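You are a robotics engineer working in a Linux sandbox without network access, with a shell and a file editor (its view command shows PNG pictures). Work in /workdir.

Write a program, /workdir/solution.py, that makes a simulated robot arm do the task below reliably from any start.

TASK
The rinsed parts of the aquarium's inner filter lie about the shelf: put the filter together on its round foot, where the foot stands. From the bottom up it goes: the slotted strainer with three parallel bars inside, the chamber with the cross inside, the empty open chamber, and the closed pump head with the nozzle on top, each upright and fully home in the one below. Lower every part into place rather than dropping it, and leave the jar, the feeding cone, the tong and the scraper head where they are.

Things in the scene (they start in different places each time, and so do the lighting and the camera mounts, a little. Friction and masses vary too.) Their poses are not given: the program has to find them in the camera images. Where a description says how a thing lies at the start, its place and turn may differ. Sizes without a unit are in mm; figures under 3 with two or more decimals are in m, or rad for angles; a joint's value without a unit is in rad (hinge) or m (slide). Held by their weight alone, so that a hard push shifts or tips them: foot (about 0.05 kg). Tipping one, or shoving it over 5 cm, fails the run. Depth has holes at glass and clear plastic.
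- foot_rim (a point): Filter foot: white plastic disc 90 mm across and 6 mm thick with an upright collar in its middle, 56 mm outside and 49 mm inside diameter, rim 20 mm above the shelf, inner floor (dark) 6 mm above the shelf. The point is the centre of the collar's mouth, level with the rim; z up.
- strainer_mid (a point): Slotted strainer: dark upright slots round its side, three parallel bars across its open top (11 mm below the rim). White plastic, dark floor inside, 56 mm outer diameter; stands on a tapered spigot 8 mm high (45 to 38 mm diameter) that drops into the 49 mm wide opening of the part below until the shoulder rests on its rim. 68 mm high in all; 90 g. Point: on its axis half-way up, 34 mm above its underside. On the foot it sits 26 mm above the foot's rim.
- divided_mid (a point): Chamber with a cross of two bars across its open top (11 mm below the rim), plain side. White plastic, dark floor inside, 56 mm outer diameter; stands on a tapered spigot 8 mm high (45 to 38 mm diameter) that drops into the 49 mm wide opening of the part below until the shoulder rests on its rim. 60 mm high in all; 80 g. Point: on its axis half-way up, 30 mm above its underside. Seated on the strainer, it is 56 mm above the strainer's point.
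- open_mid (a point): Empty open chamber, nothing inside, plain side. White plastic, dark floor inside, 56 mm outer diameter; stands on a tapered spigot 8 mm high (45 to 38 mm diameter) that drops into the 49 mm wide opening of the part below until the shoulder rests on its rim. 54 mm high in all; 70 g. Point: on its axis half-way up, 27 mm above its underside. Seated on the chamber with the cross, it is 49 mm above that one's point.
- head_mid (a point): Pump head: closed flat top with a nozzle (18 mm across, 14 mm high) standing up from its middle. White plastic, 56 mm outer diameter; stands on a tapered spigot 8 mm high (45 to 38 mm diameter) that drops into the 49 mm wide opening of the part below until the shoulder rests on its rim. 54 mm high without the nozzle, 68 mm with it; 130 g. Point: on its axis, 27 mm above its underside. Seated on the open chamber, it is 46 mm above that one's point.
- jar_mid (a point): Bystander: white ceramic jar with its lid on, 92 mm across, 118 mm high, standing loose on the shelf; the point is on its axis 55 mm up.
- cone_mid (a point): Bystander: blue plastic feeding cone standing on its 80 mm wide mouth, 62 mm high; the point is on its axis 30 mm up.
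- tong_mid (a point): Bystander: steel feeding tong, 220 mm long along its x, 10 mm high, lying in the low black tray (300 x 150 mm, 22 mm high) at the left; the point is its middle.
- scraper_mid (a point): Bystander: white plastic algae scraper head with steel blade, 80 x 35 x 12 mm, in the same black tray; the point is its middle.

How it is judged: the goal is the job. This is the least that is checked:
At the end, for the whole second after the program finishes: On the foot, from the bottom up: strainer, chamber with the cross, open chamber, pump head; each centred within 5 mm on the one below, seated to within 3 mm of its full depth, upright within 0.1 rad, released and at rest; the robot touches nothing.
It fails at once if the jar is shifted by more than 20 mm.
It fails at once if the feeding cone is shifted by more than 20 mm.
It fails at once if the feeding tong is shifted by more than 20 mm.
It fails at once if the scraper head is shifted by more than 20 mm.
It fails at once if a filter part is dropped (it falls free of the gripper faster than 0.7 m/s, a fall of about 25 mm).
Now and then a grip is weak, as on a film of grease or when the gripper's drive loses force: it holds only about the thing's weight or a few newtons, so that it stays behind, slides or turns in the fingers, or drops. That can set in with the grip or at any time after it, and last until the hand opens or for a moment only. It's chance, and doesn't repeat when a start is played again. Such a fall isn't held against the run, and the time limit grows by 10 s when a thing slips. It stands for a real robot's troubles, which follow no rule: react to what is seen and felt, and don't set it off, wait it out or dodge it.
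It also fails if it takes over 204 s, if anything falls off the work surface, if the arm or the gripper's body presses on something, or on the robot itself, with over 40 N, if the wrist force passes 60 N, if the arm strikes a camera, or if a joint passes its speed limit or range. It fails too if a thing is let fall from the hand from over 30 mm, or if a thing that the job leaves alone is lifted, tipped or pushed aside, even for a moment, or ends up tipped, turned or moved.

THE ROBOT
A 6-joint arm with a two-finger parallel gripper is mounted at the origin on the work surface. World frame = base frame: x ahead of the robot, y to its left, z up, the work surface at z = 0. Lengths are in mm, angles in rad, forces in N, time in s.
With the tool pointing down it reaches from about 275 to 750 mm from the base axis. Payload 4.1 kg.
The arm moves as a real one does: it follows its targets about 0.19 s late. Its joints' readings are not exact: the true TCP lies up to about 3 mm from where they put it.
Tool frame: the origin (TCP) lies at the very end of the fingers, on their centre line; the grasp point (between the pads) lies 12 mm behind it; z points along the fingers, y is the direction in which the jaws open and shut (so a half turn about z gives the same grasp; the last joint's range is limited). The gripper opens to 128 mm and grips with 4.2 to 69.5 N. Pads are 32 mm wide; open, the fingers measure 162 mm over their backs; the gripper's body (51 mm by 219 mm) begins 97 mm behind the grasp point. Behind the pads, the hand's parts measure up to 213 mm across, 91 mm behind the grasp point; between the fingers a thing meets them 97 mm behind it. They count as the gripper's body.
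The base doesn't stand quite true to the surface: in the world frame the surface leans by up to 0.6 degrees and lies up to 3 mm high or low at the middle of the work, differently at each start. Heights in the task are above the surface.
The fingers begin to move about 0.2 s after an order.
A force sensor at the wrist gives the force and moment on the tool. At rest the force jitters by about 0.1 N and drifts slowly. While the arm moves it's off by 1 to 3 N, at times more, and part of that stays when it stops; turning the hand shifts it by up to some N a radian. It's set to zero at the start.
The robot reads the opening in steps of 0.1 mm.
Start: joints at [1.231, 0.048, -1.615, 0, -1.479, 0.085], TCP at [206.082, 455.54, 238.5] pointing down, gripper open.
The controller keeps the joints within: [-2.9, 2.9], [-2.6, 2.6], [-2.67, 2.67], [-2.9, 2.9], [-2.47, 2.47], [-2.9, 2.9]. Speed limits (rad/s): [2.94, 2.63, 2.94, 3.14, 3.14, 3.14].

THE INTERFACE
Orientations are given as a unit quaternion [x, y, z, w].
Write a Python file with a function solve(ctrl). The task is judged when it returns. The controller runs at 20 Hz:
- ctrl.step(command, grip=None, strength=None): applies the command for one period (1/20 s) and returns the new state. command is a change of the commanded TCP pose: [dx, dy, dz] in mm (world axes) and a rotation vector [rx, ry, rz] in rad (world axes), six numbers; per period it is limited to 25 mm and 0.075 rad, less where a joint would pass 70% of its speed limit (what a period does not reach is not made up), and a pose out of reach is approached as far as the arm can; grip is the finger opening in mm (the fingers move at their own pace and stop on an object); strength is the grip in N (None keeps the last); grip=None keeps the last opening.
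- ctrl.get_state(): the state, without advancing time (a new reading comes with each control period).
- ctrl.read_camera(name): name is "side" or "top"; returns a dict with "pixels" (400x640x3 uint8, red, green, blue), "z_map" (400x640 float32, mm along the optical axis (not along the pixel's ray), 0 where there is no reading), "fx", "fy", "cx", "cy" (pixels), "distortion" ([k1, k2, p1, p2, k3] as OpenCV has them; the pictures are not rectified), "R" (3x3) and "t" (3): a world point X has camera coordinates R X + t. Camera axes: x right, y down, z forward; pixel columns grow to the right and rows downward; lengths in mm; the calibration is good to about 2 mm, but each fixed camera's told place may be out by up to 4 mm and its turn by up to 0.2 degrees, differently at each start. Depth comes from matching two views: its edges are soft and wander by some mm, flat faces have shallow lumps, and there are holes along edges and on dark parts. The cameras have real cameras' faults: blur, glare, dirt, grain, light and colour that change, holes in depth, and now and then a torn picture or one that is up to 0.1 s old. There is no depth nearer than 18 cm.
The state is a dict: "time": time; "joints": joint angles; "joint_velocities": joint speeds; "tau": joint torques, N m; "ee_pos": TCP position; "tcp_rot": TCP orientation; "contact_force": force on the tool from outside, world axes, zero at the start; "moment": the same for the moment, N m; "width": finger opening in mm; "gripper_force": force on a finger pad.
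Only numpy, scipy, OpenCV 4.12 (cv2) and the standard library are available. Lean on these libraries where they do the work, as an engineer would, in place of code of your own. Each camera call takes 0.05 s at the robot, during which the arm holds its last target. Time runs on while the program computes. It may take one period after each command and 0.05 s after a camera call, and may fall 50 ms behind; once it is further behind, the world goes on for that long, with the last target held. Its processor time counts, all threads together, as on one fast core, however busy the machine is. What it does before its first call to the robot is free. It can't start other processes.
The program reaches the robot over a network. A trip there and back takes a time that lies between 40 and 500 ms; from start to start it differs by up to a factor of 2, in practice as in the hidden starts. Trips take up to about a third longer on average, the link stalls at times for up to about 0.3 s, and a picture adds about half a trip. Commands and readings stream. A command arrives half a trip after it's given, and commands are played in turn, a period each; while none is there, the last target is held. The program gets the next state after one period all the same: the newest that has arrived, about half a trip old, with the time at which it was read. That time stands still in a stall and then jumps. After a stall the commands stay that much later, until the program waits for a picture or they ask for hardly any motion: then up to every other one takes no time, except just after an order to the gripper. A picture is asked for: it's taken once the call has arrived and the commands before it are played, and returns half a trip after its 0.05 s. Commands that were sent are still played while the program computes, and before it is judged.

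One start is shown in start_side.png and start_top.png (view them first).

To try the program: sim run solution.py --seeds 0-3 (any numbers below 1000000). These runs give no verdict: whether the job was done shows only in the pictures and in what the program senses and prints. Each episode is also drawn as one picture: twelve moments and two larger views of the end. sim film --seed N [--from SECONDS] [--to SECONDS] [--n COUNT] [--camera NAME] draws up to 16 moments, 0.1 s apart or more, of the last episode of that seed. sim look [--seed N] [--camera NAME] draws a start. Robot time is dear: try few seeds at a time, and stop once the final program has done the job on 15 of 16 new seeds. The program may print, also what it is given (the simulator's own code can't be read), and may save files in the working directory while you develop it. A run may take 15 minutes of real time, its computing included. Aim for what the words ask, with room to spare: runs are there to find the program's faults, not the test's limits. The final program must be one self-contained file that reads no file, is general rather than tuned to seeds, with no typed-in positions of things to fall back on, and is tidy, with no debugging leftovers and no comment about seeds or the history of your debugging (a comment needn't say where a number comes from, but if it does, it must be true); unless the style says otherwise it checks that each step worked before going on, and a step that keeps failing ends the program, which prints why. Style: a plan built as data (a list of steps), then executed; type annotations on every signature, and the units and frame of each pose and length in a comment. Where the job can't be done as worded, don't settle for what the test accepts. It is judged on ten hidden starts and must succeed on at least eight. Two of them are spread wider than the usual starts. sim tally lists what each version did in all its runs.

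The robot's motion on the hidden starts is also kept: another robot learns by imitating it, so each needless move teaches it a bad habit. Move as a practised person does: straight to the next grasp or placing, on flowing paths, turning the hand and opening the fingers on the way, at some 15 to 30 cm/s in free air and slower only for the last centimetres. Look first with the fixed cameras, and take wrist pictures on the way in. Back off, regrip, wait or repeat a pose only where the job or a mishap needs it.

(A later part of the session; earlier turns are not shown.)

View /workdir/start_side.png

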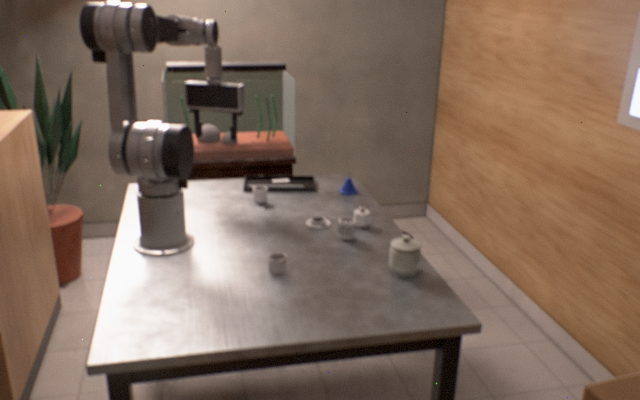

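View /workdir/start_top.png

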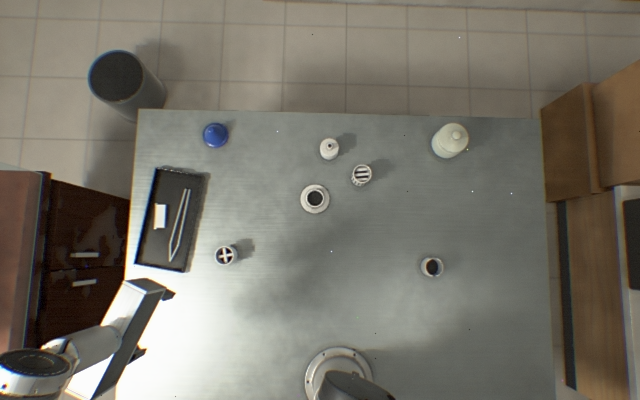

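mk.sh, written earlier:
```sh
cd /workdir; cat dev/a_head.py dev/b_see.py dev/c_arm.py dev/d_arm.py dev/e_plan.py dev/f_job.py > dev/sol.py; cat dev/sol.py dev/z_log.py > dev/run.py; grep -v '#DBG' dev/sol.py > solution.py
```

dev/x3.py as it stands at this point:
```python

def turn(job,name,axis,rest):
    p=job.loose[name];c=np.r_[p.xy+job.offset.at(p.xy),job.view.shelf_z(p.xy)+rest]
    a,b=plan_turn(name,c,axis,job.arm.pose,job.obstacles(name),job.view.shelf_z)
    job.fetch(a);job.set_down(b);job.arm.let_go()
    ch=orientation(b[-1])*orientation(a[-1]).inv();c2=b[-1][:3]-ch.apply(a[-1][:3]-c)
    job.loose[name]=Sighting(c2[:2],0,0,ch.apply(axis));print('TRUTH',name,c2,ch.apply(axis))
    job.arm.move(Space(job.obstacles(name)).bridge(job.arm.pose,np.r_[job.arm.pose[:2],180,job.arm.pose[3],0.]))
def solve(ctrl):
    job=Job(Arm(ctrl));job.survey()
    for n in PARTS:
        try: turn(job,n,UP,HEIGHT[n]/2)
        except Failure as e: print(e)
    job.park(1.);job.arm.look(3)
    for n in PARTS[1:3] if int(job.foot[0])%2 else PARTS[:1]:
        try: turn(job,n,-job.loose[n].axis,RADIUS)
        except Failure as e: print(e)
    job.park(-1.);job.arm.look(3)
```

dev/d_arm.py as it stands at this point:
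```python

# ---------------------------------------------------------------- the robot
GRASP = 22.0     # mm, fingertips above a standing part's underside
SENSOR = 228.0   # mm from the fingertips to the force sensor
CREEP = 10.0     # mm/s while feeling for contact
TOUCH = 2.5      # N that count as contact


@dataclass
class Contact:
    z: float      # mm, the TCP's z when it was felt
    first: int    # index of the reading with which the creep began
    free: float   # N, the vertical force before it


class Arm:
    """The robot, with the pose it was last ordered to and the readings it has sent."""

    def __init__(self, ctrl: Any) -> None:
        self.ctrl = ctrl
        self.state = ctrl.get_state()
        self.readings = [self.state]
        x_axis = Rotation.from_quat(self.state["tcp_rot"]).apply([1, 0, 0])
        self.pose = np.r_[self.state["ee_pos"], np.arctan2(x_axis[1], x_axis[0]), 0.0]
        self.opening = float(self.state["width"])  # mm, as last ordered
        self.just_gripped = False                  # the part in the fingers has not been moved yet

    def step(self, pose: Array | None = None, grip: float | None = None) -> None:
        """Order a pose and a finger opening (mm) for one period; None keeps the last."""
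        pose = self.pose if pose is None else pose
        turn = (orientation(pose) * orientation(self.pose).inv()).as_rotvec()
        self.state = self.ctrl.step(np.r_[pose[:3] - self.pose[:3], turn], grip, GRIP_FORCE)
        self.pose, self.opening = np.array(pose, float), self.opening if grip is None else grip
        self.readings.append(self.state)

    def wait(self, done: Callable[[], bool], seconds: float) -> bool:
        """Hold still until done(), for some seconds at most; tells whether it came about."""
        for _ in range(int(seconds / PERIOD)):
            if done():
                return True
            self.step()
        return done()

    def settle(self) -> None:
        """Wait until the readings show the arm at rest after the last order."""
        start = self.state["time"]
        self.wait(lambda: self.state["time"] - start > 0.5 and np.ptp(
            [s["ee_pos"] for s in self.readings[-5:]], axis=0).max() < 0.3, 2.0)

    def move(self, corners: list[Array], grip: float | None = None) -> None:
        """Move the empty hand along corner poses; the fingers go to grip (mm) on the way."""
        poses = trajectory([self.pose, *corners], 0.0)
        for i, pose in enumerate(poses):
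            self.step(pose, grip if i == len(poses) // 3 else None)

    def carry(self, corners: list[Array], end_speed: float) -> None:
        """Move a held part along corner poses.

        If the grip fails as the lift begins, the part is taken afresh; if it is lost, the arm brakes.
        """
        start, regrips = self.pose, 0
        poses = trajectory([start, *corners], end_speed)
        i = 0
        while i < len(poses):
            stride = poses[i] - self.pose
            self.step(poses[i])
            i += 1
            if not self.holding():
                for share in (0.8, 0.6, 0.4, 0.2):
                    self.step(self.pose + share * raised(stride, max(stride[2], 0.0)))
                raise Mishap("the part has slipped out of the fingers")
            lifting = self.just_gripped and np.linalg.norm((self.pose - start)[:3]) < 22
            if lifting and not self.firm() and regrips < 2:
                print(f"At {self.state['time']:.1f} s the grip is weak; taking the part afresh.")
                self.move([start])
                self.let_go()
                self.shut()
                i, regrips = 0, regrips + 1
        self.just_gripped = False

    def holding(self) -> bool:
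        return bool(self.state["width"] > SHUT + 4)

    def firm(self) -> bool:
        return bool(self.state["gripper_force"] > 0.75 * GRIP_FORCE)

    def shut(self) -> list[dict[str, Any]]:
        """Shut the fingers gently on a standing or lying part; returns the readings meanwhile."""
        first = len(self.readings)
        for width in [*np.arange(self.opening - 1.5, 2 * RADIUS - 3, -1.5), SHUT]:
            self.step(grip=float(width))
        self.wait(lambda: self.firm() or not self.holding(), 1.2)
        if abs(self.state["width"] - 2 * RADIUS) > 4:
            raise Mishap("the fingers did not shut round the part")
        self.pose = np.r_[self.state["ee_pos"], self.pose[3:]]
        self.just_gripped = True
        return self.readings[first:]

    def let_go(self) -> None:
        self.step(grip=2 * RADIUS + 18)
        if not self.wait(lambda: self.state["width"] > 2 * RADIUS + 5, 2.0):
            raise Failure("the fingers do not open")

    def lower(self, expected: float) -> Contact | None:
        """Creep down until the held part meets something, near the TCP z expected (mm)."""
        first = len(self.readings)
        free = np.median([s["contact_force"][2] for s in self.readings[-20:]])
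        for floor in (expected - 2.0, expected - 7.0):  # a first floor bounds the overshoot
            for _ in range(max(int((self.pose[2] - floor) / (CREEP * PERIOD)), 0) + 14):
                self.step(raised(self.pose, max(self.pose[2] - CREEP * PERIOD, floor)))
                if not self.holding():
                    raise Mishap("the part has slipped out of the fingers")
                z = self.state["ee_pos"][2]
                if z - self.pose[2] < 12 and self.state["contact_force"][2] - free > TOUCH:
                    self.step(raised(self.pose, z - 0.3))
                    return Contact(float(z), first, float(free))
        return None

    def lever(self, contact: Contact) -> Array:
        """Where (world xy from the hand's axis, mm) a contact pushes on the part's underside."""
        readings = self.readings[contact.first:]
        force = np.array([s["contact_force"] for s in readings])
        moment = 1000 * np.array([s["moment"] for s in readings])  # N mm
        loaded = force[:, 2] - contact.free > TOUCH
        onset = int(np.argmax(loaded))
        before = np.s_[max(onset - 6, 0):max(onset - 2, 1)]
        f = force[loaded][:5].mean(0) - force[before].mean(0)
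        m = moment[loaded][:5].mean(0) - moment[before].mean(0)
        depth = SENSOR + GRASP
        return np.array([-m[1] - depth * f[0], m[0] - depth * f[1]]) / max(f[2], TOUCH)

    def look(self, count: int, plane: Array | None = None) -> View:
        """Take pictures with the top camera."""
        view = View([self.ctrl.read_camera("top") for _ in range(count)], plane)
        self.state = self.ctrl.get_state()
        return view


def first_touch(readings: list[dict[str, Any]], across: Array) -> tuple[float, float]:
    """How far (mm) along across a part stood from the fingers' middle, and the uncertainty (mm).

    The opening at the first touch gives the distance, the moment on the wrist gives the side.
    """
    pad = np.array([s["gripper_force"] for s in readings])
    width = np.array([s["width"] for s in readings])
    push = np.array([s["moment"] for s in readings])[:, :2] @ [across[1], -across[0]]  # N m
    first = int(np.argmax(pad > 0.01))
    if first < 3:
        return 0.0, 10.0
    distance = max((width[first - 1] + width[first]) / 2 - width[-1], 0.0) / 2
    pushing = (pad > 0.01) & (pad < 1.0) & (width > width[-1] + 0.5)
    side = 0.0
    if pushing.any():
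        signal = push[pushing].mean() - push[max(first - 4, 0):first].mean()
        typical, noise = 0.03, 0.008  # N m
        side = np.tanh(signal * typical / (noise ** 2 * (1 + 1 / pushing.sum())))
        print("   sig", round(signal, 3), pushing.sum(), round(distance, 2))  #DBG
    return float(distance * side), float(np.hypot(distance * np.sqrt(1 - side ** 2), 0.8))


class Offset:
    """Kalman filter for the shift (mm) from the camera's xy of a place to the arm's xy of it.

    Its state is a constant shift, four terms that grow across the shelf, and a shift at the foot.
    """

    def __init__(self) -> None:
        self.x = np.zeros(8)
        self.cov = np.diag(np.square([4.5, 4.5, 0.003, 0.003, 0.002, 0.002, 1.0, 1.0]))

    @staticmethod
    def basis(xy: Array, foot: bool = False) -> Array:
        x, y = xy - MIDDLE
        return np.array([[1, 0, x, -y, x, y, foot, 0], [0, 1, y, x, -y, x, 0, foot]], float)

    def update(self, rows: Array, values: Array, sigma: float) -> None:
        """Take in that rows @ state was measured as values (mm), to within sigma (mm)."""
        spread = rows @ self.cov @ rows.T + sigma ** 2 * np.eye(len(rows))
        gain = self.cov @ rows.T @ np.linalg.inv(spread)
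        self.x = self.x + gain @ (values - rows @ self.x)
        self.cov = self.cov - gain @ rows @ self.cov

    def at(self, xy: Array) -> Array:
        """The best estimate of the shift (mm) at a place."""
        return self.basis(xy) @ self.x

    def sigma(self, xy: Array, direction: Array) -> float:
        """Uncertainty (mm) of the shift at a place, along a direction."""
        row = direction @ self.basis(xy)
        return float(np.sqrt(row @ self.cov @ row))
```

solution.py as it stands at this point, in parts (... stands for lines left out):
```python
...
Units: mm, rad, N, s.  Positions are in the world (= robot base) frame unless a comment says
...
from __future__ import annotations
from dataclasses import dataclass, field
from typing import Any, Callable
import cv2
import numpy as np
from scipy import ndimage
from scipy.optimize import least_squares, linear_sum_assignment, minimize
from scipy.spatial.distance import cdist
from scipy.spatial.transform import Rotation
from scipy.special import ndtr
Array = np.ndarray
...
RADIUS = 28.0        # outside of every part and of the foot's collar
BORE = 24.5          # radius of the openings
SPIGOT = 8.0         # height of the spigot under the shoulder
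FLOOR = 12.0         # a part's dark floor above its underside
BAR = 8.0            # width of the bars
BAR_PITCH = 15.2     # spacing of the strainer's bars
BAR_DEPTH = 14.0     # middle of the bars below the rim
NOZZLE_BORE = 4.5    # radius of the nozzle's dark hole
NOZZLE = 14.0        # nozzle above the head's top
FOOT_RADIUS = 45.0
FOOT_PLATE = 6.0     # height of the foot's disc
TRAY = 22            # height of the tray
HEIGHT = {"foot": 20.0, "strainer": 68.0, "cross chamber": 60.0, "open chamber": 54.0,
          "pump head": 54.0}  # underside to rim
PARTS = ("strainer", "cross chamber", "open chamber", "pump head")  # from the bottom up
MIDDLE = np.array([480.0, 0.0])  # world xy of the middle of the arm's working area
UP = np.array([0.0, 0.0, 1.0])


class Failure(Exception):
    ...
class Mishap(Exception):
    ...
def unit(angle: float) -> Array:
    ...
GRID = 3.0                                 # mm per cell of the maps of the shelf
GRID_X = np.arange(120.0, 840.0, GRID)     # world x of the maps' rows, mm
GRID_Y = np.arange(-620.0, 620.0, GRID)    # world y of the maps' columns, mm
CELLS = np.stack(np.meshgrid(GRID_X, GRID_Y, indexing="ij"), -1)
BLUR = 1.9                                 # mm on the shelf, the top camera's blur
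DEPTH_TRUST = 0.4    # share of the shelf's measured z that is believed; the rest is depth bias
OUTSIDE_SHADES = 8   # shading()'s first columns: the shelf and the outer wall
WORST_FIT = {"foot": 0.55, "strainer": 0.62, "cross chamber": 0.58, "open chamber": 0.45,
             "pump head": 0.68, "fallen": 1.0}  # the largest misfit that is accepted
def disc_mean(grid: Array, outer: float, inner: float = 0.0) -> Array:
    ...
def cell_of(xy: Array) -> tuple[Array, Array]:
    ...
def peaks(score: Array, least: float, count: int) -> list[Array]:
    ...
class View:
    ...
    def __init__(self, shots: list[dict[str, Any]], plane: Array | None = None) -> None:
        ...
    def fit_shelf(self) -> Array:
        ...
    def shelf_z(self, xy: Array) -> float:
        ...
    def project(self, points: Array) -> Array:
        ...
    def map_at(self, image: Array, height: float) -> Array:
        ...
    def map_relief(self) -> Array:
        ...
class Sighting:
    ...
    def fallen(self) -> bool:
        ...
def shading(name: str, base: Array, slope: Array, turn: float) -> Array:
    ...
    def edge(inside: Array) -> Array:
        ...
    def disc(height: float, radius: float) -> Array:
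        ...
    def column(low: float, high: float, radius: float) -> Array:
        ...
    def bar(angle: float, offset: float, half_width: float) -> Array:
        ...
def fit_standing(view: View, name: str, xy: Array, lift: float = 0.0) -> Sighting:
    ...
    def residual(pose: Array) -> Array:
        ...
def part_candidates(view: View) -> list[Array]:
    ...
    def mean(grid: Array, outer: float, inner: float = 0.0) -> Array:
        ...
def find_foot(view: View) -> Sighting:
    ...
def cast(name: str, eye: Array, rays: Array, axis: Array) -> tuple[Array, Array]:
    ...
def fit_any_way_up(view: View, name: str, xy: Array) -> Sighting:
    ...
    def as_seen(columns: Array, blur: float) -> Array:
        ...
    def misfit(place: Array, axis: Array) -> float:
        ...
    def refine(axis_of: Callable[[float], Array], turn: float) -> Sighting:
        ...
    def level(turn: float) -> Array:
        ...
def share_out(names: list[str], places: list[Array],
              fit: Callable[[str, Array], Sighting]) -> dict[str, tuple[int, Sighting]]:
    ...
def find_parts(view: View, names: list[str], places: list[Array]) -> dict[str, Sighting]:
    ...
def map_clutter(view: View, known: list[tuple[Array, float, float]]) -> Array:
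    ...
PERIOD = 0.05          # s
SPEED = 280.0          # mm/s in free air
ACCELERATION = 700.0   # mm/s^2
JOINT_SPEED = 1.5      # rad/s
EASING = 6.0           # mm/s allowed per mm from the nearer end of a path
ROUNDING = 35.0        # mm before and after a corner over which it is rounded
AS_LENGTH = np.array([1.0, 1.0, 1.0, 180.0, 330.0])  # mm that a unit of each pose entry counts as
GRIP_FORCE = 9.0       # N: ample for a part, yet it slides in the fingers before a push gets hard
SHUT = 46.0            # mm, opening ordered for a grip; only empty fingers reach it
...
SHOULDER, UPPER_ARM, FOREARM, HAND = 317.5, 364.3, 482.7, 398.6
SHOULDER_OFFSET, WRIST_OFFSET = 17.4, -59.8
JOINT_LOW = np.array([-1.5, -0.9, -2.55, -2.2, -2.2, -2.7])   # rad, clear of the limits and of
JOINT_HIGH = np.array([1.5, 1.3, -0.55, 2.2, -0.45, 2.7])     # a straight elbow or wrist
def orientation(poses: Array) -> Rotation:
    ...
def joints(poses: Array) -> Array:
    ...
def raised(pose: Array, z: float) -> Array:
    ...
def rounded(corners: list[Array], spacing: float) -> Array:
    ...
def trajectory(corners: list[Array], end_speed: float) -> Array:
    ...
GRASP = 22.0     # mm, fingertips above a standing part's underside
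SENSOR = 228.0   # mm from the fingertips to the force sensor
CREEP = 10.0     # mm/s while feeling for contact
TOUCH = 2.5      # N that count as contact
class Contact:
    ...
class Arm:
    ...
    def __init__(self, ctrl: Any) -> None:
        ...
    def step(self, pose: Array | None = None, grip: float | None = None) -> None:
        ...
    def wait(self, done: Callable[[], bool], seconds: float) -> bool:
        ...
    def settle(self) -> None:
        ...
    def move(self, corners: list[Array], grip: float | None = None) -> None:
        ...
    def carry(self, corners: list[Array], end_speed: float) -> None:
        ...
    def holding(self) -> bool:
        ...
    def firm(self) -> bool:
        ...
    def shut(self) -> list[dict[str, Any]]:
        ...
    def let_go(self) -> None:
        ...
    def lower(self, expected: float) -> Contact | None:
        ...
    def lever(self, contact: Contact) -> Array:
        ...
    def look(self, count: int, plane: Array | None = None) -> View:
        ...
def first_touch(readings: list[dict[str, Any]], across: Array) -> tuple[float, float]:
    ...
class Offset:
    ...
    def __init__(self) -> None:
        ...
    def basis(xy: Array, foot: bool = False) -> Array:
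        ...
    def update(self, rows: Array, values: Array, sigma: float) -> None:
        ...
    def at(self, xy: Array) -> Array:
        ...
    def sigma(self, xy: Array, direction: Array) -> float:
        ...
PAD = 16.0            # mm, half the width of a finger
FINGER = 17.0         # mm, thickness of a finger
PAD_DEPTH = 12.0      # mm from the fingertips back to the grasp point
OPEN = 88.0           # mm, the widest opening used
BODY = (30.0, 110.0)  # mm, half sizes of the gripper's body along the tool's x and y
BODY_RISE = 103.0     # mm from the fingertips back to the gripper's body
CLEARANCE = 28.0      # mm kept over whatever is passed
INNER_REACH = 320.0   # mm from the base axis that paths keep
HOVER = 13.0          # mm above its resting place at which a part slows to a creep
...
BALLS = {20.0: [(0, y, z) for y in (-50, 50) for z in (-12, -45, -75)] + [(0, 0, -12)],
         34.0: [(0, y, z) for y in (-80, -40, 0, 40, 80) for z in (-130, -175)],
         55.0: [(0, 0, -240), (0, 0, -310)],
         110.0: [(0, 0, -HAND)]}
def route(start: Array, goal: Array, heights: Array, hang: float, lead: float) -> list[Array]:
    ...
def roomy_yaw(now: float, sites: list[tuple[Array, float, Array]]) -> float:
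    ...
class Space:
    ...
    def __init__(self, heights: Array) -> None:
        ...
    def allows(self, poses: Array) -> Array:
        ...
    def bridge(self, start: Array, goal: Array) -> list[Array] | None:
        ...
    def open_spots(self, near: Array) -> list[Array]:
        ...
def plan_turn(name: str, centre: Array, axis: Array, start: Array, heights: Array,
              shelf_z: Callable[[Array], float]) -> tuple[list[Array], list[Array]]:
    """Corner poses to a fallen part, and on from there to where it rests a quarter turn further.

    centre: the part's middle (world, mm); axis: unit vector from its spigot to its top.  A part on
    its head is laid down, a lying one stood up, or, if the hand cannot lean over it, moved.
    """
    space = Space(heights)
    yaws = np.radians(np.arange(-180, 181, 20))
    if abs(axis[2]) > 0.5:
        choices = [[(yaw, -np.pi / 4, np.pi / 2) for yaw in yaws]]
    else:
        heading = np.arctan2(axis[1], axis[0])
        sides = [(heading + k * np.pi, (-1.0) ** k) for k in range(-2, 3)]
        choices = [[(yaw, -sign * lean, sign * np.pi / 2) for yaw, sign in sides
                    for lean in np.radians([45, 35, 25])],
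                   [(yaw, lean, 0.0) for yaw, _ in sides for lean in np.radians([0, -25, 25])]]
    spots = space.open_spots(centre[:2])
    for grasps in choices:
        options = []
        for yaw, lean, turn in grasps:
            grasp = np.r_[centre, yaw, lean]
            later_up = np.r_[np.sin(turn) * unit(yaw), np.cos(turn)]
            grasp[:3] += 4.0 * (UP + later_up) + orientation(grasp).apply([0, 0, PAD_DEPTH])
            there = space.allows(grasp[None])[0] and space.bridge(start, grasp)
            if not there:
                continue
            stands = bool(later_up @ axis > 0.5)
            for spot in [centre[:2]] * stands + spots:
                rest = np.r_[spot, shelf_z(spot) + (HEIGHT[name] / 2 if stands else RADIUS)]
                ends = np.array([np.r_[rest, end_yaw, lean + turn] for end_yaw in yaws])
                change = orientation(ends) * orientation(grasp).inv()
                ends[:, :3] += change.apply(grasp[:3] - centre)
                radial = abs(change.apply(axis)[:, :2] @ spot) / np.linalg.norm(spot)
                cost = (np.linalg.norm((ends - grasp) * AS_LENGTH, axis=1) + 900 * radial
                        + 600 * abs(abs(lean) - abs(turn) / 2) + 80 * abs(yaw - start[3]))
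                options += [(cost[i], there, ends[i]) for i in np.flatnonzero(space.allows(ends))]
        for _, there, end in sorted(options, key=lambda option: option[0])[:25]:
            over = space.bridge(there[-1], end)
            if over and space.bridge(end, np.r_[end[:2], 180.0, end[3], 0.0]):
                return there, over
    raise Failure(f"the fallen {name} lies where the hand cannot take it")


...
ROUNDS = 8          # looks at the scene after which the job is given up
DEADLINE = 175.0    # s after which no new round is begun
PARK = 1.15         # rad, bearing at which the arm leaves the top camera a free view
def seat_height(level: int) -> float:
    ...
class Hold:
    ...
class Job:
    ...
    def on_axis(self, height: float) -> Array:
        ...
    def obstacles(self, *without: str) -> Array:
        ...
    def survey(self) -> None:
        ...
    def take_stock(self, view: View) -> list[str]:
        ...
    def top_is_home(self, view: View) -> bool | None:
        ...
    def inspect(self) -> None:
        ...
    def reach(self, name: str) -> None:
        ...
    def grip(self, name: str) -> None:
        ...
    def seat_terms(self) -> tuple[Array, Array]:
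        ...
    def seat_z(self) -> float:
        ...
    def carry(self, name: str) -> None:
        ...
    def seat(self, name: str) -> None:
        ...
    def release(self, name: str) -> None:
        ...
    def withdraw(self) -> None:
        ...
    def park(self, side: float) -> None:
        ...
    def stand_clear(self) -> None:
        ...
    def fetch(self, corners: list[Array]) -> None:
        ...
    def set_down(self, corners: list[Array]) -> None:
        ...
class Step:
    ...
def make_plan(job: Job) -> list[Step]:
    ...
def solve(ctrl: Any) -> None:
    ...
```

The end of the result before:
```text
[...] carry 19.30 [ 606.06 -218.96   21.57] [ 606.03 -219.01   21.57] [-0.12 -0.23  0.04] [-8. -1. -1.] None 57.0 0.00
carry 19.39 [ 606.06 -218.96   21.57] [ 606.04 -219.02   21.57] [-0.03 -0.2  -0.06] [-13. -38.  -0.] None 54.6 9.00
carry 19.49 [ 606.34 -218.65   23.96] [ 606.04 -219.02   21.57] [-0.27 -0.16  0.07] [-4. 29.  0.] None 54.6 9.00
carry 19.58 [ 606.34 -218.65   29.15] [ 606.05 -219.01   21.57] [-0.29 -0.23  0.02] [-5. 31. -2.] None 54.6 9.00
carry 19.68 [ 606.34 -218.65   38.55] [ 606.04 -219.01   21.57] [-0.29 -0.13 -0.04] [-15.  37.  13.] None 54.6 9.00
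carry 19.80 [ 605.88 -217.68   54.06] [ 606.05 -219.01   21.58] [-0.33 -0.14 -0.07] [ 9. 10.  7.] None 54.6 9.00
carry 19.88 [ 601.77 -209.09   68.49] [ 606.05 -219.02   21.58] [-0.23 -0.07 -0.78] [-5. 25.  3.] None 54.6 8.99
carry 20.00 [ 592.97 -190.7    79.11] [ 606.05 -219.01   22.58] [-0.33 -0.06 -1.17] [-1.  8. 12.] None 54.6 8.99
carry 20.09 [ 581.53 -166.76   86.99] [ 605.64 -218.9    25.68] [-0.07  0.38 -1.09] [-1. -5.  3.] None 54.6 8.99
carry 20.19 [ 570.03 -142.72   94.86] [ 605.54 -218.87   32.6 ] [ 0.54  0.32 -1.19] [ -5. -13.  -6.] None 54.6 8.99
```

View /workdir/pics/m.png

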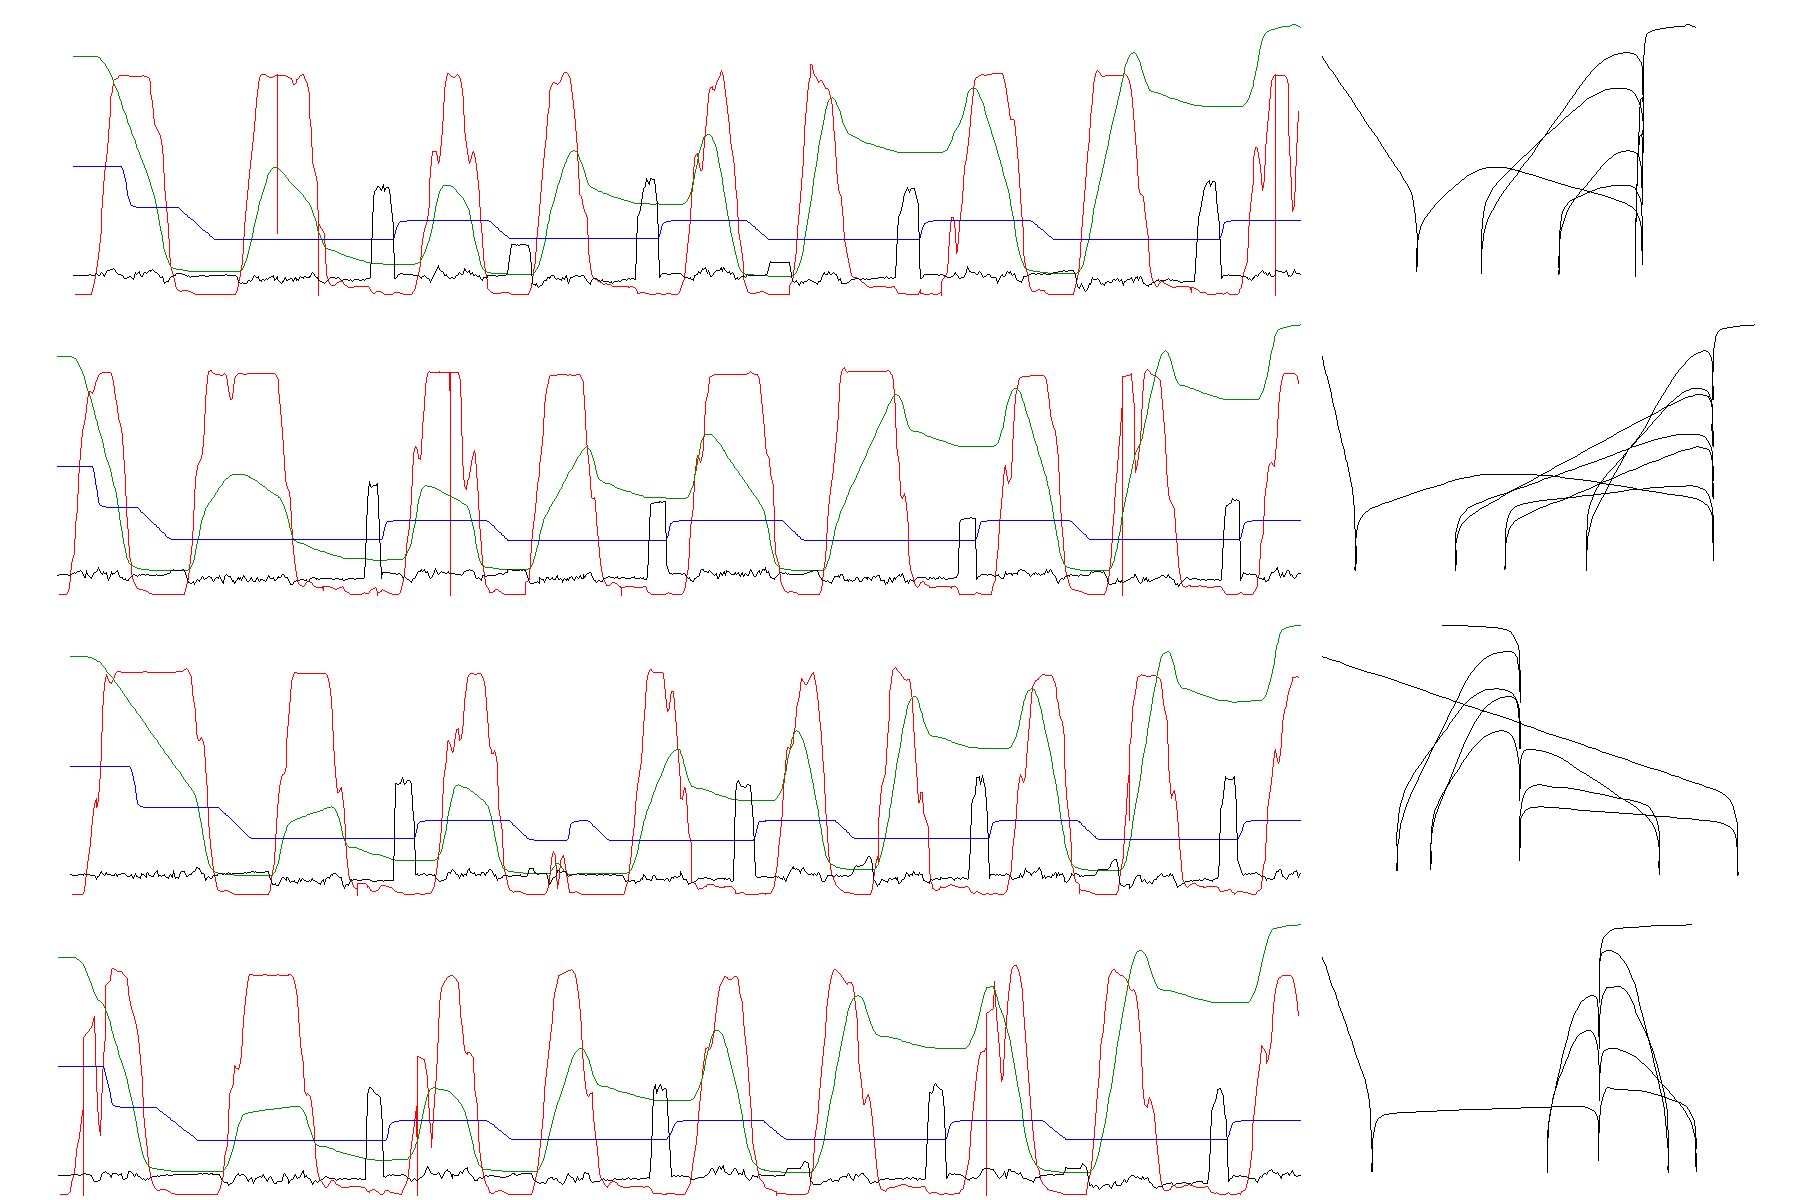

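```bash
cd /workdir; sed -i 's/> 0.75 \* GRIP_FORCE/> 0.9 * GRIP_FORCE/' dev/d_arm.py; sh dev/mk.sh
cat > dev/x4.py <<'E'

ERR={'strainer':(7.5,0),'cross chamber':(0,7.5),'open chamber':(-7.5,0),'pump head':(-5.5,-5.5)}
def _carry(self,name):
    base, rows = self.seat_terms();y=self.arm.pose[3];e=ERR[name][0]*unit(y)+ERR[name][1]*unit(y+np.pi/2);print('ERR',e);ERR[name]=(0,0)
    goal = np.r_[base + rows @ self.offset.x+e, self.seat_z() + HOVER, self.arm.pose[3:]]
    self.arm.carry(route(self.arm.pose, goal, self.obstacles(), GRASP + 8, 40.0), CREEP)
Job.carry=_carry
E
cat dev/sol.py dev/x4.py dev/z_log.py > dev/run2.py; sim run dev/run2.py --seeds 9 | sed 's/array//g; s/, (\[0., 0., 1.\])//g'
python3 - <<'E'
s=open('/workdir/dev/x3.py').read();s=s[:s.index('def solve')]+'''
_s0=solve
def solve(ctrl):
    job=Job(Arm(ctrl));job.survey();k=int(job.foot[0])%2
    for n in (PARTS[1:3] if k else (PARTS[0],PARTS[3])): turn(job,n,UP,HEIGHT[n]/2)
    if k:
        job.park(1.);job.survey();turn(job,PARTS[2],-job.loose[PARTS[2]].axis,RADIUS)
    job.park(1.);job.arm.settle();print('PRELUDE OVER');globals()['RND']=0;_s0(ctrl)
RND=1
'''
open('/workdir/dev/x5.py','w').write(s)
E
sed 's/900 \* radial/(1500 * np.random.rand(len(radial)) if RND else 900 * radial)/' dev/sol.py | cat - dev/x5.py dev/z_log.py > dev/run3.py; sim run dev/run3.py --seeds 11-12 | sed 's/array//g; s/, (\[0., 0., 1.\])//g'
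```

```text
seed 9: ran (92.1 s, 1.17 s of it while the program computed)
  peaks (forces smoothed over 0.04 s; joint_speed as a share of its limit): {'wrist_N': 18.65, 'joint_speed': 0.28}
  printed:
    SURVEY 1.5 0 [532.62 327.98] 4 {'strainer': (([ 417.93, -251.24]), 0.48), 'cross chamber': (([531.76, -81.54]), 0.33), 'open chamber': (([ 679.78, -201.53]), 0.19), 'pump head': (([628.97, 190.57]), 0.66)}
      YAW 1.15 18.0
       sig 0.04 1 2.01
      TOUCH strainer 2.01 0.8 e_n 2.02
    ERR [3.09 6.83]
      SEAT strainer 8.33 t 11.3917
      LEVER [ 1.25 10.01]
      SEAT strainer 8.75 t 15.0583
      LEVER [-25.58 -46.02]
      SEAT strainer 7.87 t 18.6833
      LEVER [-7.51 -2.03]
      YAW 1.15 18.0
      STACK strainer [6.09 4.99] 0.52
          -14.341629
    At 23.7 s the strainer is not home; taking a fresh look.
      STACK strainer [6.27 4.97] 0.49
          -13.32061
    SURVEY 28.9 1 [532.62 327.98] 3 {'strainer': (([532.69, 328.03]), 1.0), 'cross chamber': (([531.76, -81.43]), 0.34), 'open chamber': (([ 679.81, -201.58]), 0.21), 'pump head': (([628.93, 190.66]), 0.66)}
      YAW -1.15 18.0
    ERR [0. 0.]
      SEAT strainer -0.07 t 37.9583
      YAW -1.15 18.0
       sig -0.055 4 3.13
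      TOUCH cross chamber -3.13 0.8 e_n -4.45
    ERR [6.85 3.06]
      SEAT cross chamber 7.65 t 46.1583
      LEVER [ 4.31 11.99]
      SEAT cross chamber 5.28 t 50.0917
      LEVER [-0.62 -2.03]
      YAW -1.15 18.0
      STACK cross chamber [9.12 2.22] 0.34
          -13.99633
    At 55.5 s the cross chamber is not home; taking a fresh look.
      STACK cross chamber [9.1  2.18] 0.34
          -13.631821
    SURVEY 60.4 2 [532.62 327.98] 2 {'cross chamber': (([533.09, 328.27]), 1.0), 'open chamber': (([ 679.87, -201.55]), 0.21), 'pump head': (([628.91, 190.63]), 0.67)}
      YAW -1.15 18.0
    ERR [0. 0.]
      SEAT cross chamber -0.15 t 69.2833
      YAW -1.15 18.0
      TOUCH open chamber 0.0 0.96 e_n -4.46
    ERR [-3.06  6.85]
      SEAT open chamber 7.9 t 78.5583
      LEVER [-23.39  11.45]
      SEAT open chamber 9.36 t 81.7667
      LEVER [ 1.97 28.98]
      SEAT open chamber 7.68 t 85.2
      LEVER [ -9.21 -14.54]
      SEAT open chamber 12.53 t 88.0333
      LEVER [17.07 19.98]
    Stopped: the open chamber does not go into the part below.
    /workdir/data/r220211_17051.pkl
seed 9 drawn, picture: /workdir/pics/film_24_9.png
1 run
seed 11: ran (191.59 s, 18.5 s of it while the program computed)
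  peaks (forces smoothed over 0.04 s; joint_speed as a share of its limit): {'wrist_N': 16.96, 'joint_speed': 0.47}
  printed:
    SURVEY 1.5 0 [ 371.12 -405.31] 4 {'strainer': (([426.55, -55.07]), 0.43), 'cross chamber': (([602.78, -65.63]), 0.31), 'open chamber': (([570.09, 187.39]), 0.21), 'pump head': (([560.54,  14.07]), 0.54)}
      DOWN 1.6060949084156242
    TRUTH cross chamber [ 537.   -194.     29.15] [-1.  0.  0.]
      DOWN -6.2821642931887
    TRUTH open chamber [492.   232.    27.33] [-0.94  0.34 -0.  ]
       ANY cross chamber [(([561.27,  14.82]), ([-0., -0., -1.]), 0.59), (([563.21,  13.52]), ([-1.  ,  0.08,  0.  ]), 0.76), (([562.85,  14.04]), ([-0.97,  0.25,  0.  ]), 0.76), (([560.34,  13.85]), ([ 1.  , -0.02,  0.  ]), 0.78)]
       ANY cross chamber [(([ 532.45, -192.6 ]), ([-1., -0.,  0.]), 0.41), (([ 532.47, -192.32]), ([-1.  ,  0.01,  0.  ]), 0.42), (([ 530.96, -191.89]), ([ 1.  , -0.05,  0.  ]), 0.48), (([ 530.67, -192.03]), ([ 1.  , -0.04,  0.  ]), 0.49)]
       ANY open chamber [(([562.24,  14.55]), ([-0., -0., -1.]), 0.59), (([562.25,  13.68]), ([-1.  ,  0.02,  0.  ]), 0.66), (([563.47,  13.9 ]), ([-0.99, -0.17,  0.  ]), 0.67), (([560.27,  13.56]), ([ 1.  , -0.05,  0.  ]), 0.67)]
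       ANY open chamber [(([ 532.74, -192.13]), ([-1.  ,  0.03,  0.  ]), 0.4), (([ 534.37, -192.24]), ([-1.  ,  0.03,  0.  ]), 0.4), (([ 530.56, -191.97]), ([ 1.  , -0.04,  0.  ]), 0.42), (([ 530.55, -191.89]), ([ 1.  , -0.02,  0.  ]), 0.42)]
    SURVEY 36.2 0 [ 371.06 -405.44] 4 {'strainer': (([426.56, -55.02]), 0.43), 'pump head': (([484.9 , 227.76]), 0.38), 'cross chamber': (([561.27,  14.82]), 0.59, ([-0., -0., -1.])), 'open chamber': (([ 532.74, -192.13]), 0.4, ([-1.  ,  0.03,  0.  ]))}
      DOWN -5.595023681135736
    TRUTH open chamber [ 537.   -194.     28.05] [-0.  0.  1.]
    PRELUDE OVER
       ANY cross chamber [(([ 532.8 , -188.91]), ([-0., -0., -1.]), 0.52), (([ 532.68, -190.18]), ([-0.64,  0.77,  0.  ]), 0.71), (([ 533.45, -189.7 ]), ([-0.5 ,  0.87,  0.  ]), 0.71), (([ 530.44, -187.63]), ([ 0.7 , -0.72,  0.  ]), 0.76)]
       ANY cross chamber [(([561.53,  15.84]), ([-0., -0., -1.]), 0.64), (([563.82,  15.6 ]), ([-1.  ,  0.01,  0.  ]), 0.81), (([562.33,  15.9 ]), ([-0.96,  0.26,  0.  ]), 0.82), (([560.04,  13.76]), ([0.86, 0.5 , 0.  ]), 0.83)]
       ANY open chamber [(([ 533.61, -190.07]), ([-0., -0., -1.]), 0.5), (([ 533.88, -190.7 ]), ([-0.51,  0.86,  0.  ]), 0.59), (([ 533.69, -190.77]), ([-0.56,  0.83,  0.  ]), 0.59), (([ 531.29, -188.04]), ([ 0.63, -0.78,  0.  ]), 0.63)]
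       ANY open chamber [(([562.62,  15.56]), ([-0., -0., -1.]), 0.63), (([562.61,  15.17]), ([-0.99, -0.11,  0.  ]), 0.72), (([563.04,  14.06]), ([-0.96,  0.29,  0.  ]), 0.73), (([560.77,  14.91]), ([0.98, 0.17, 0.  ]), 0.73)]
    SURVEY 60.7 0 [ 370.92 -405.39] 4 {'strainer': (([426.54, -54.94]), 0.4), 'pump head': (([485.48, 226.34]), 0.46), 'cross chamber': (([561.53,  15.84]), 0.64, ([-0., -0., -1.])), 'open chamber': (([ 533.61, -190.07]), 0.5, ([-0., -0., -1.]))}
      TURN cross chamber [559.29  11.95  25.79   1.05  -0.79] [530.22  74.42  23.55   1.75   0.79]
      DOWN -3.580948049032454
       ANY cross chamber [(([ 533.04, -187.8 ]), ([-0., -0., -1.]), 0.48), (([ 533.02, -189.79]), ([-0.42,  0.91,  0.  ]), 0.66), (([ 533.02, -189.93]), ([-0.65,  0.76,  0.  ]), 0.67), (([ 530.63, -187.43]), ([ 0.7 , -0.71,  0.  ]), 0.72)]
       ANY cross chamber [(([526.95,  71.32]), ([-0.17,  0.99,  0.  ]), 0.47), (([527.1 ,  71.49]), ([-0.18,  0.98,  0.  ]), 0.47), (([526.51,  74.86]), ([ 0.18, -0.98,  0.  ]), 0.54), (([526.81,  74.62]), ([ 0.18, -0.98,  0.  ]), 0.54)]
       ANY open chamber [(([ 533.82, -188.95]), ([-0., -0., -1.]), 0.46), (([ 533.98, -190.42]), ([-0.37,  0.93,  0.  ]), 0.55), (([ 533.81, -190.04]), ([-0.6,  0.8,  0. ]), 0.55), (([ 530.71, -187.65]), ([ 0.71, -0.71,  0.  ]), 0.57)]
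       ANY open chamber [(([526.56,  74.94]), ([ 0.16, -0.99,  0.  ]), 0.49), (([526.79,  75.  ]), ([ 0.16, -0.99,  0.  ]), 0.49), (([527.37,  72.04]), ([-0.26,  0.96,  0.  ]), 0.51), (([527.12,  72.04]), ([-0.24,  0.97,  0.  ]), 0.51)]
    SURVEY 81.7 0 [ 371.17 -405.37] 4 {'strainer': (([426.56, -54.89]), 0.42), 'pump head': (([484.88, 227.19]), 0.39), 'cross chamber': (([526.95,  71.32]), 0.47, ([-0.17,  0.99,  0.  ])), 'open chamber': (([ 533.82, -188.95]), 0.46, ([-0., -0., -1.]))}
      TURN cross chamber [527.73  66.9   23.6    1.74  -0.79] [526.17  75.74  25.6    1.75   0.79]
      DOWN 4.474414656862255
       ANY cross chamber [(([521.8 ,  73.04]), ([-0., -0., -1.]), 0.51), (([519.52,  72.57]), ([1., 0., 0.]), 0.7), (([519.29,  72.52]), ([1.  , 0.07, 0.  ]), 0.7), (([522.63,  72.97]), ([-0.98,  0.18,  0.  ]), 0.7)]
       ANY cross chamber [(([ 533.06, -188.14]), ([-0., -0., -1.]), 0.5), (([ 532.64, -189.16]), ([-0.5 ,  0.87,  0.  ]), 0.68), (([ 533.02, -189.61]), ([-0.6,  0.8,  0. ]), 0.69), (([ 529.79, -187.12]), ([ 0.71, -0.7 ,  0.  ]), 0.73)]
       ANY open chamber [(([520.2 ,  72.56]), ([1.  , 0.07, 0.  ]), 0.6), (([520.38,  72.41]), ([0.99, 0.12, 0.  ]), 0.6), (([522.5 ,  73.33]), ([-0., -0., -1.]), 0.61), (([522.89,  72.71]), ([-1.  ,  0.06,  0.  ]), 0.63)]
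       ANY open chamber [(([ 533.42, -189.11]), ([-0., -0., -1.]), 0.48), (([ 533.33, -190.82]), ([-0.55,  0.83,  0.  ]), 0.56), (([ 533.75, -190.64]), ([-0.69,  0.73,  0.  ]), 0.56), (([ 531.04, -188.  ]), ([ 0.7 , -0.71,  0.  ]), 0.59)]
    SURVEY 101.7 0 [ 370.92 -405.4 ] 4 {'strainer': (([426.54, -55.02]), 0.41), 'pump head': (([485.4 , 226.04]), 0.41), 'cross chamber': (([521.8 ,  73.04]), 0.51, ([-0., -0., -1.])), 'open chamber': (([ 533.42, -189.11]), 0.48, ([-0., -0., -1.]))}
      TURN cross chamber [519.56  69.16  25.59   1.05  -0.79] [590.22 107.42  23.59   1.75   0.79]
      DOWN -4.958422443919584
       ANY cross chamber [(([ 533.02, -187.7 ]), ([-0., -0., -1.]), 0.53), (([ 532.58, -189.59]), ([-0.61,  0.79,  0.  ]), 0.71), (([ 533.07, -189.33]), ([-0.69,  0.73,  0.  ]), 0.71), (([ 530.3 , -186.75]), ([ 0.7 , -0.72,  0.  ]), 0.77)]
       ANY cross chamber [(([585.99,  96.11]), ([-0.14,  0.99,  0.  ]), 0.52), (([585.16,  95.4 ]), ([-0.05,  1.  ,  0.  ]), 0.52), (([585.04, 100.22]), ([ 0.23, -0.97,  0.  ]), 0.56), (([586.37,  98.35]), ([-0.01, -1.  ,  0.  ]), 0.56)]
       ANY open chamber [(([ 533.83, -188.87]), ([-0., -0., -1.]), 0.51), (([ 533.79, -190.76]), ([-0.62,  0.78,  0.  ]), 0.59), (([ 533.72, -190.18]), ([-0.49,  0.87,  0.  ]), 0.6), (([ 530.86, -188.28]), ([ 0.78, -0.63,  0.  ]), 0.63)]
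       ANY open chamber [(([585.69,  96.11]), ([-0.16,  0.99,  0.  ]), 0.49), (([586.2 ,  95.91]), ([-0.16,  0.99,  0.  ]), 0.49), (([584.88,  99.49]), ([ 0.27, -0.96,  0.  ]), 0.52), (([586.07,  98.47]), ([ 0., -1.,  0.]), 0.52)]
    SURVEY 123.3 0 [ 371.12 -405.41] 4 {'strainer': (([426.57, -55.02]), 0.42), 'pump head': (([486.18, 227.06]), 0.39), 'cross chamber': (([ 533.02, -187.7 ]), 0.53, ([-0., -0., -1.])), 'open chamber': (([585.69,  96.11]), 0.49, ([-0.16,  0.99,  0.  ]))}
      TURN cross chamber [ 530.78 -191.59   26.5     1.05   -0.79] [ 497.24 -220.12   24.55    1.05    0.79]
      DOWN -2.529224548263759
       ANY cross chamber [(([ 489.8 , -220.13]), ([0.51, 0.86, 0.  ]), 0.41), (([ 489.9 , -219.97]), ([0.51, 0.86, 0.  ]), 0.41), (([ 491.95, -216.6 ]), ([-0.51, -0.86,  0.  ]), 0.51), (([ 491.63, -216.4 ]), ([-0.5 , -0.86,  0.  ]), 0.51)]
       ANY cross chamber [(([586.18,  96.63]), ([-0.15,  0.99,  0.  ]), 0.56), (([586.01,  96.68]), ([-0.1,  1. ,  0. ]), 0.56), (([585.33, 100.42]), ([ 0.22, -0.98,  0.  ]), 0.59), (([585.84,  98.96]), ([-0.1 , -0.99,  0.  ]), 0.6)]
       ANY open chamber [(([ 490.08, -219.29]), ([0.5 , 0.87, 0.  ]), 0.43), (([ 490.09, -219.31]), ([0.5 , 0.87, 0.  ]), 0.43), (([ 491.25, -217.55]), ([-0.47, -0.88,  0.  ]), 0.46), (([ 491.41, -217.54]), ([-0.47, -0.88,  0.  ]), 0.46)]
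       ANY open chamber [(([582.03,  96.95]), ([0.97, 0.24, 0.  ]), 0.6), (([582.45,  96.8 ]), ([0.97, 0.25, 0.  ]), 0.6), (([585.8 ,  98.05]), ([-0.95, -0.3 ,  0.  ]), 0.62), (([584.04,  97.6 ]), ([-0., -0., -1.]), 0.62)]
    SURVEY 144.9 0 [ 370.86 -405.36] 4 {'strainer': (([426.56, -55.  ]), 0.38), 'pump head': (([485.33, 225.71]), 0.51), 'cross chamber': (([586.18,  96.63]), 0.56, ([-0.15,  0.99,  0.  ])), 'open chamber': (([ 490.08, -219.29]), 0.43, ([0.5 , 0.87, 0.  ]))}
      TURN cross chamber [586.83  92.2   23.62  -1.42   0.79] [590.22  86.42  25.69  -1.4   -0.79]
      DOWN -3.9199259573385703
       ANY cross chamber [(([584.78,  84.04]), ([-0., -0., -1.]), 0.6), (([585.72,  81.86]), ([0.53, 0.85, 0.  ]), 0.69), (([586.99,  84.3 ]), ([-0.55, -0.83,  0.  ]), 0.69), (([587.15,  84.6 ]), ([-0.54, -0.84,  0.  ]), 0.7)]
       ANY cross chamber [(([ 489.58, -219.68]), ([0.51, 0.86, 0.  ]), 0.4), (([ 489.41, -219.62]), ([0.5 , 0.87, 0.  ]), 0.4), (([ 491.91, -216.31]), ([-0.5 , -0.87,  0.  ]), 0.49), (([ 491.71, -216.28]), ([-0.5 , -0.87,  0.  ]), 0.49)]
       ANY open chamber [(([586.48,  83.97]), ([-0., -0., -1.]), 0.63), (([587.  ,  83.77]), ([-0.63, -0.77,  0.  ]), 0.63), (([585.09,  81.62]), ([0.63, 0.78, 0.  ]), 0.63), (([585.36,  81.25]), ([0.7 , 0.71, 0.  ]), 0.64)]
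       ANY open chamber [(([ 490.13, -219.37]), ([0.47, 0.88, 0.  ]), 0.39), (([ 490.18, -219.42]), ([0.47, 0.88, 0.  ]), 0.4), (([ 491.28, -217.29]), ([-0.48, -0.88,  0.  ]), 0.44), (([ 491.29, -217.4 ]), ([-0.45, -0.89,  0.  ]), 0.44)]
    SURVEY 170.0 0 [ 370.99 -405.42] 4 {'strainer': (([426.55, -54.97]), 0.4), 'pump head': (([485.37, 226.24]), 0.5), 'cross chamber': (([584.78,  84.04]), 0.6, ([-0., -0., -1.])), 'open chamber': (([ 490.13, -219.37]), 0.39, ([0.47, 0.88, 0.  ]))}
      TURN cross chamber [582.54  80.16  25.67   1.05  -0.79] [587.22  86.42  23.68   1.75   0.79]
      DOWN -5.199403681210363
    Stopped: there is no time for another try.
    /workdir/data/r220797_18132.pkl
seed 12: ran (150.05 s, 3.02 s of it while the program computed)
  peaks (forces smoothed over 0.04 s; joint_speed as a share of its limit): {'wrist_N': 19.38, 'joint_speed': 0.44}
  printed:
    SURVEY 1.4 0 [580.3  273.89] 4 {'strainer': (([ 448.65, -189.14]), 0.47), 'cross chamber': (([584.68, 176.04]), 0.29), 'open chamber': (([ 654.29, -111.61]), 0.2), 'pump head': (([479.05, -34.33]), 0.54)}
      DOWN 3.2546217548517262
    TRUTH strainer [ 408.   -242.     28.88] [-0.77 -0.64  0.  ]
      DOWN 2.6290497586341566
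    TRUTH pump head [480. -35.  29.] [-0.17 -0.98 -0.  ]
    PRELUDE OVER
       ANY strainer [(([ 405.08, -238.76]), ([-0.77, -0.64,  0.  ]), 0.66), (([ 404.92, -238.87]), ([-0.77, -0.64,  0.  ]), 0.66), (([ 404.19, -239.65]), ([0.76, 0.65, 0.  ]), 0.72), (([ 403.74, -239.48]), ([0.75, 0.66, 0.  ]), 0.73)]
    SURVEY 33.9 0 [580.27 273.88] 4 {'cross chamber': (([584.66, 176.03]), 0.29), 'open chamber': (([ 654.3 , -111.61]), 0.2), 'pump head': (([476.22, -31.19]), 0.6), 'strainer': (([ 405.08, -238.76]), 0.66, ([-0.77, -0.64,  0.  ]))}
      TURN strainer [ 408.52 -235.87   24.33    0.7     0.79] [ 401.65 -241.64   30.33    0.7    -0.79]
      DOWN 0.16782025802234912
    SURVEY 53.9 0 [580.31 273.91] 4 {'strainer': (([ 404.63, -234.88]), 0.51), 'cross chamber': (([584.71, 176.04]), 0.29), 'open chamber': (([ 654.32, -111.65]), 0.2), 'pump head': (([476.08, -31.53]), 0.59)}
      YAW -1.15 18.0
       sig 0.031 1 0.82
      TOUCH strainer 0.82 0.8 e_n 0.93
      SEAT strainer 1.62 t 62.8583
      YAW -1.15 18.0
       sig -0.043 2 1.48
      TOUCH cross chamber -1.48 0.8 e_n -0.66
      SEAT cross chamber -0.11 t 69.6583
      YAW -1.15 18.0
       sig -0.096 1 0.71
      TOUCH open chamber -0.71 0.8 e_n -0.5
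      SEAT open chamber -0.77 t 78.6417
      YAW -1.15 18.0
    At 82.3 s the fingers did not shut round the part; taking a fresh look.
      STACK open chamber [ 1.42 -1.16] 0.17
          -15.540726
    SURVEY 86.7 3 [581.73 272.76] 1 {'pump head': (([476.44, -31.48]), 0.59)}
      YAW -1.15 18.0
    At 90.5 s the fingers did not shut round the part; taking a fresh look.
      STACK open chamber [-0.04 -0.01] 0.17
          -15.863571
    SURVEY 94.9 3 [581.68 272.74] 1 {'pump head': (([476.55, -30.35]), 0.58)}
      YAW -1.15 18.0
    At 98.8 s the fingers did not shut round the part; taking a fresh look.
      STACK open chamber [ 0.06 -0.02] 0.17
          -16.34465
    SURVEY 103.4 3 [581.74 272.73] 1 {'pump head': (([476.86, -30.41]), 0.59)}
      YAW -1.15 18.0
    At 107.1 s the fingers did not shut round the part; taking a fresh look.
      STACK open chamber [-0.    0.08] 0.17
          -16.318832
    SURVEY 111.6 3 [581.74 272.8 ] 1 {'pump head': (([477.12, -29.98]), 0.57)}
      YAW -1.15 18.0
    At 115.4 s the fingers did not shut round the part; taking a fresh look.
      STACK open chamber [-0.05 -0.05] 0.17
          -16.840912
    SURVEY 119.8 3 [581.69 272.75] 1 {'pump head': (([477.39, -29.7 ]), 0.57)}
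      YAW -1.15 18.0
    At 123.6 s the fingers did not shut round the part; taking a fresh look.
      STACK open chamber [ 0.12 -0.01] 0.17
          -16.856552
    SURVEY 128.1 3 [581.8  272.74] 1 {'pump head': (([477.02, -31.87]), 0.5)}
      YAW -1.15 18.0
       sig 0.048 2 1.37
      TOUCH pump head 1.37 0.8 e_n 1.55
      SEAT pump head 6.87 t 135.8333
      LEVER [ -1.73 -14.17]
      SEAT pump head 8.45 t 139.3917
      LEVER [  9.97 -14.19]
      SEAT pump head 8.33 t 142.1667
      LEVER [ 2.24 -9.21]
      STACK pump head [-4.68  5.77] 0.53
          3.3595886
    At 146.2 s the pump head is not seen square on the stack; taking a fresh look.
    Stopped: too many tries have gone wrong.
    /workdir/data/r220809_18131.pkl
seed 11 drawn, picture: /workdir/pics/film_26_11.png
seed 12 drawn, picture: /workdir/pics/film_26_12.png
2 run
```

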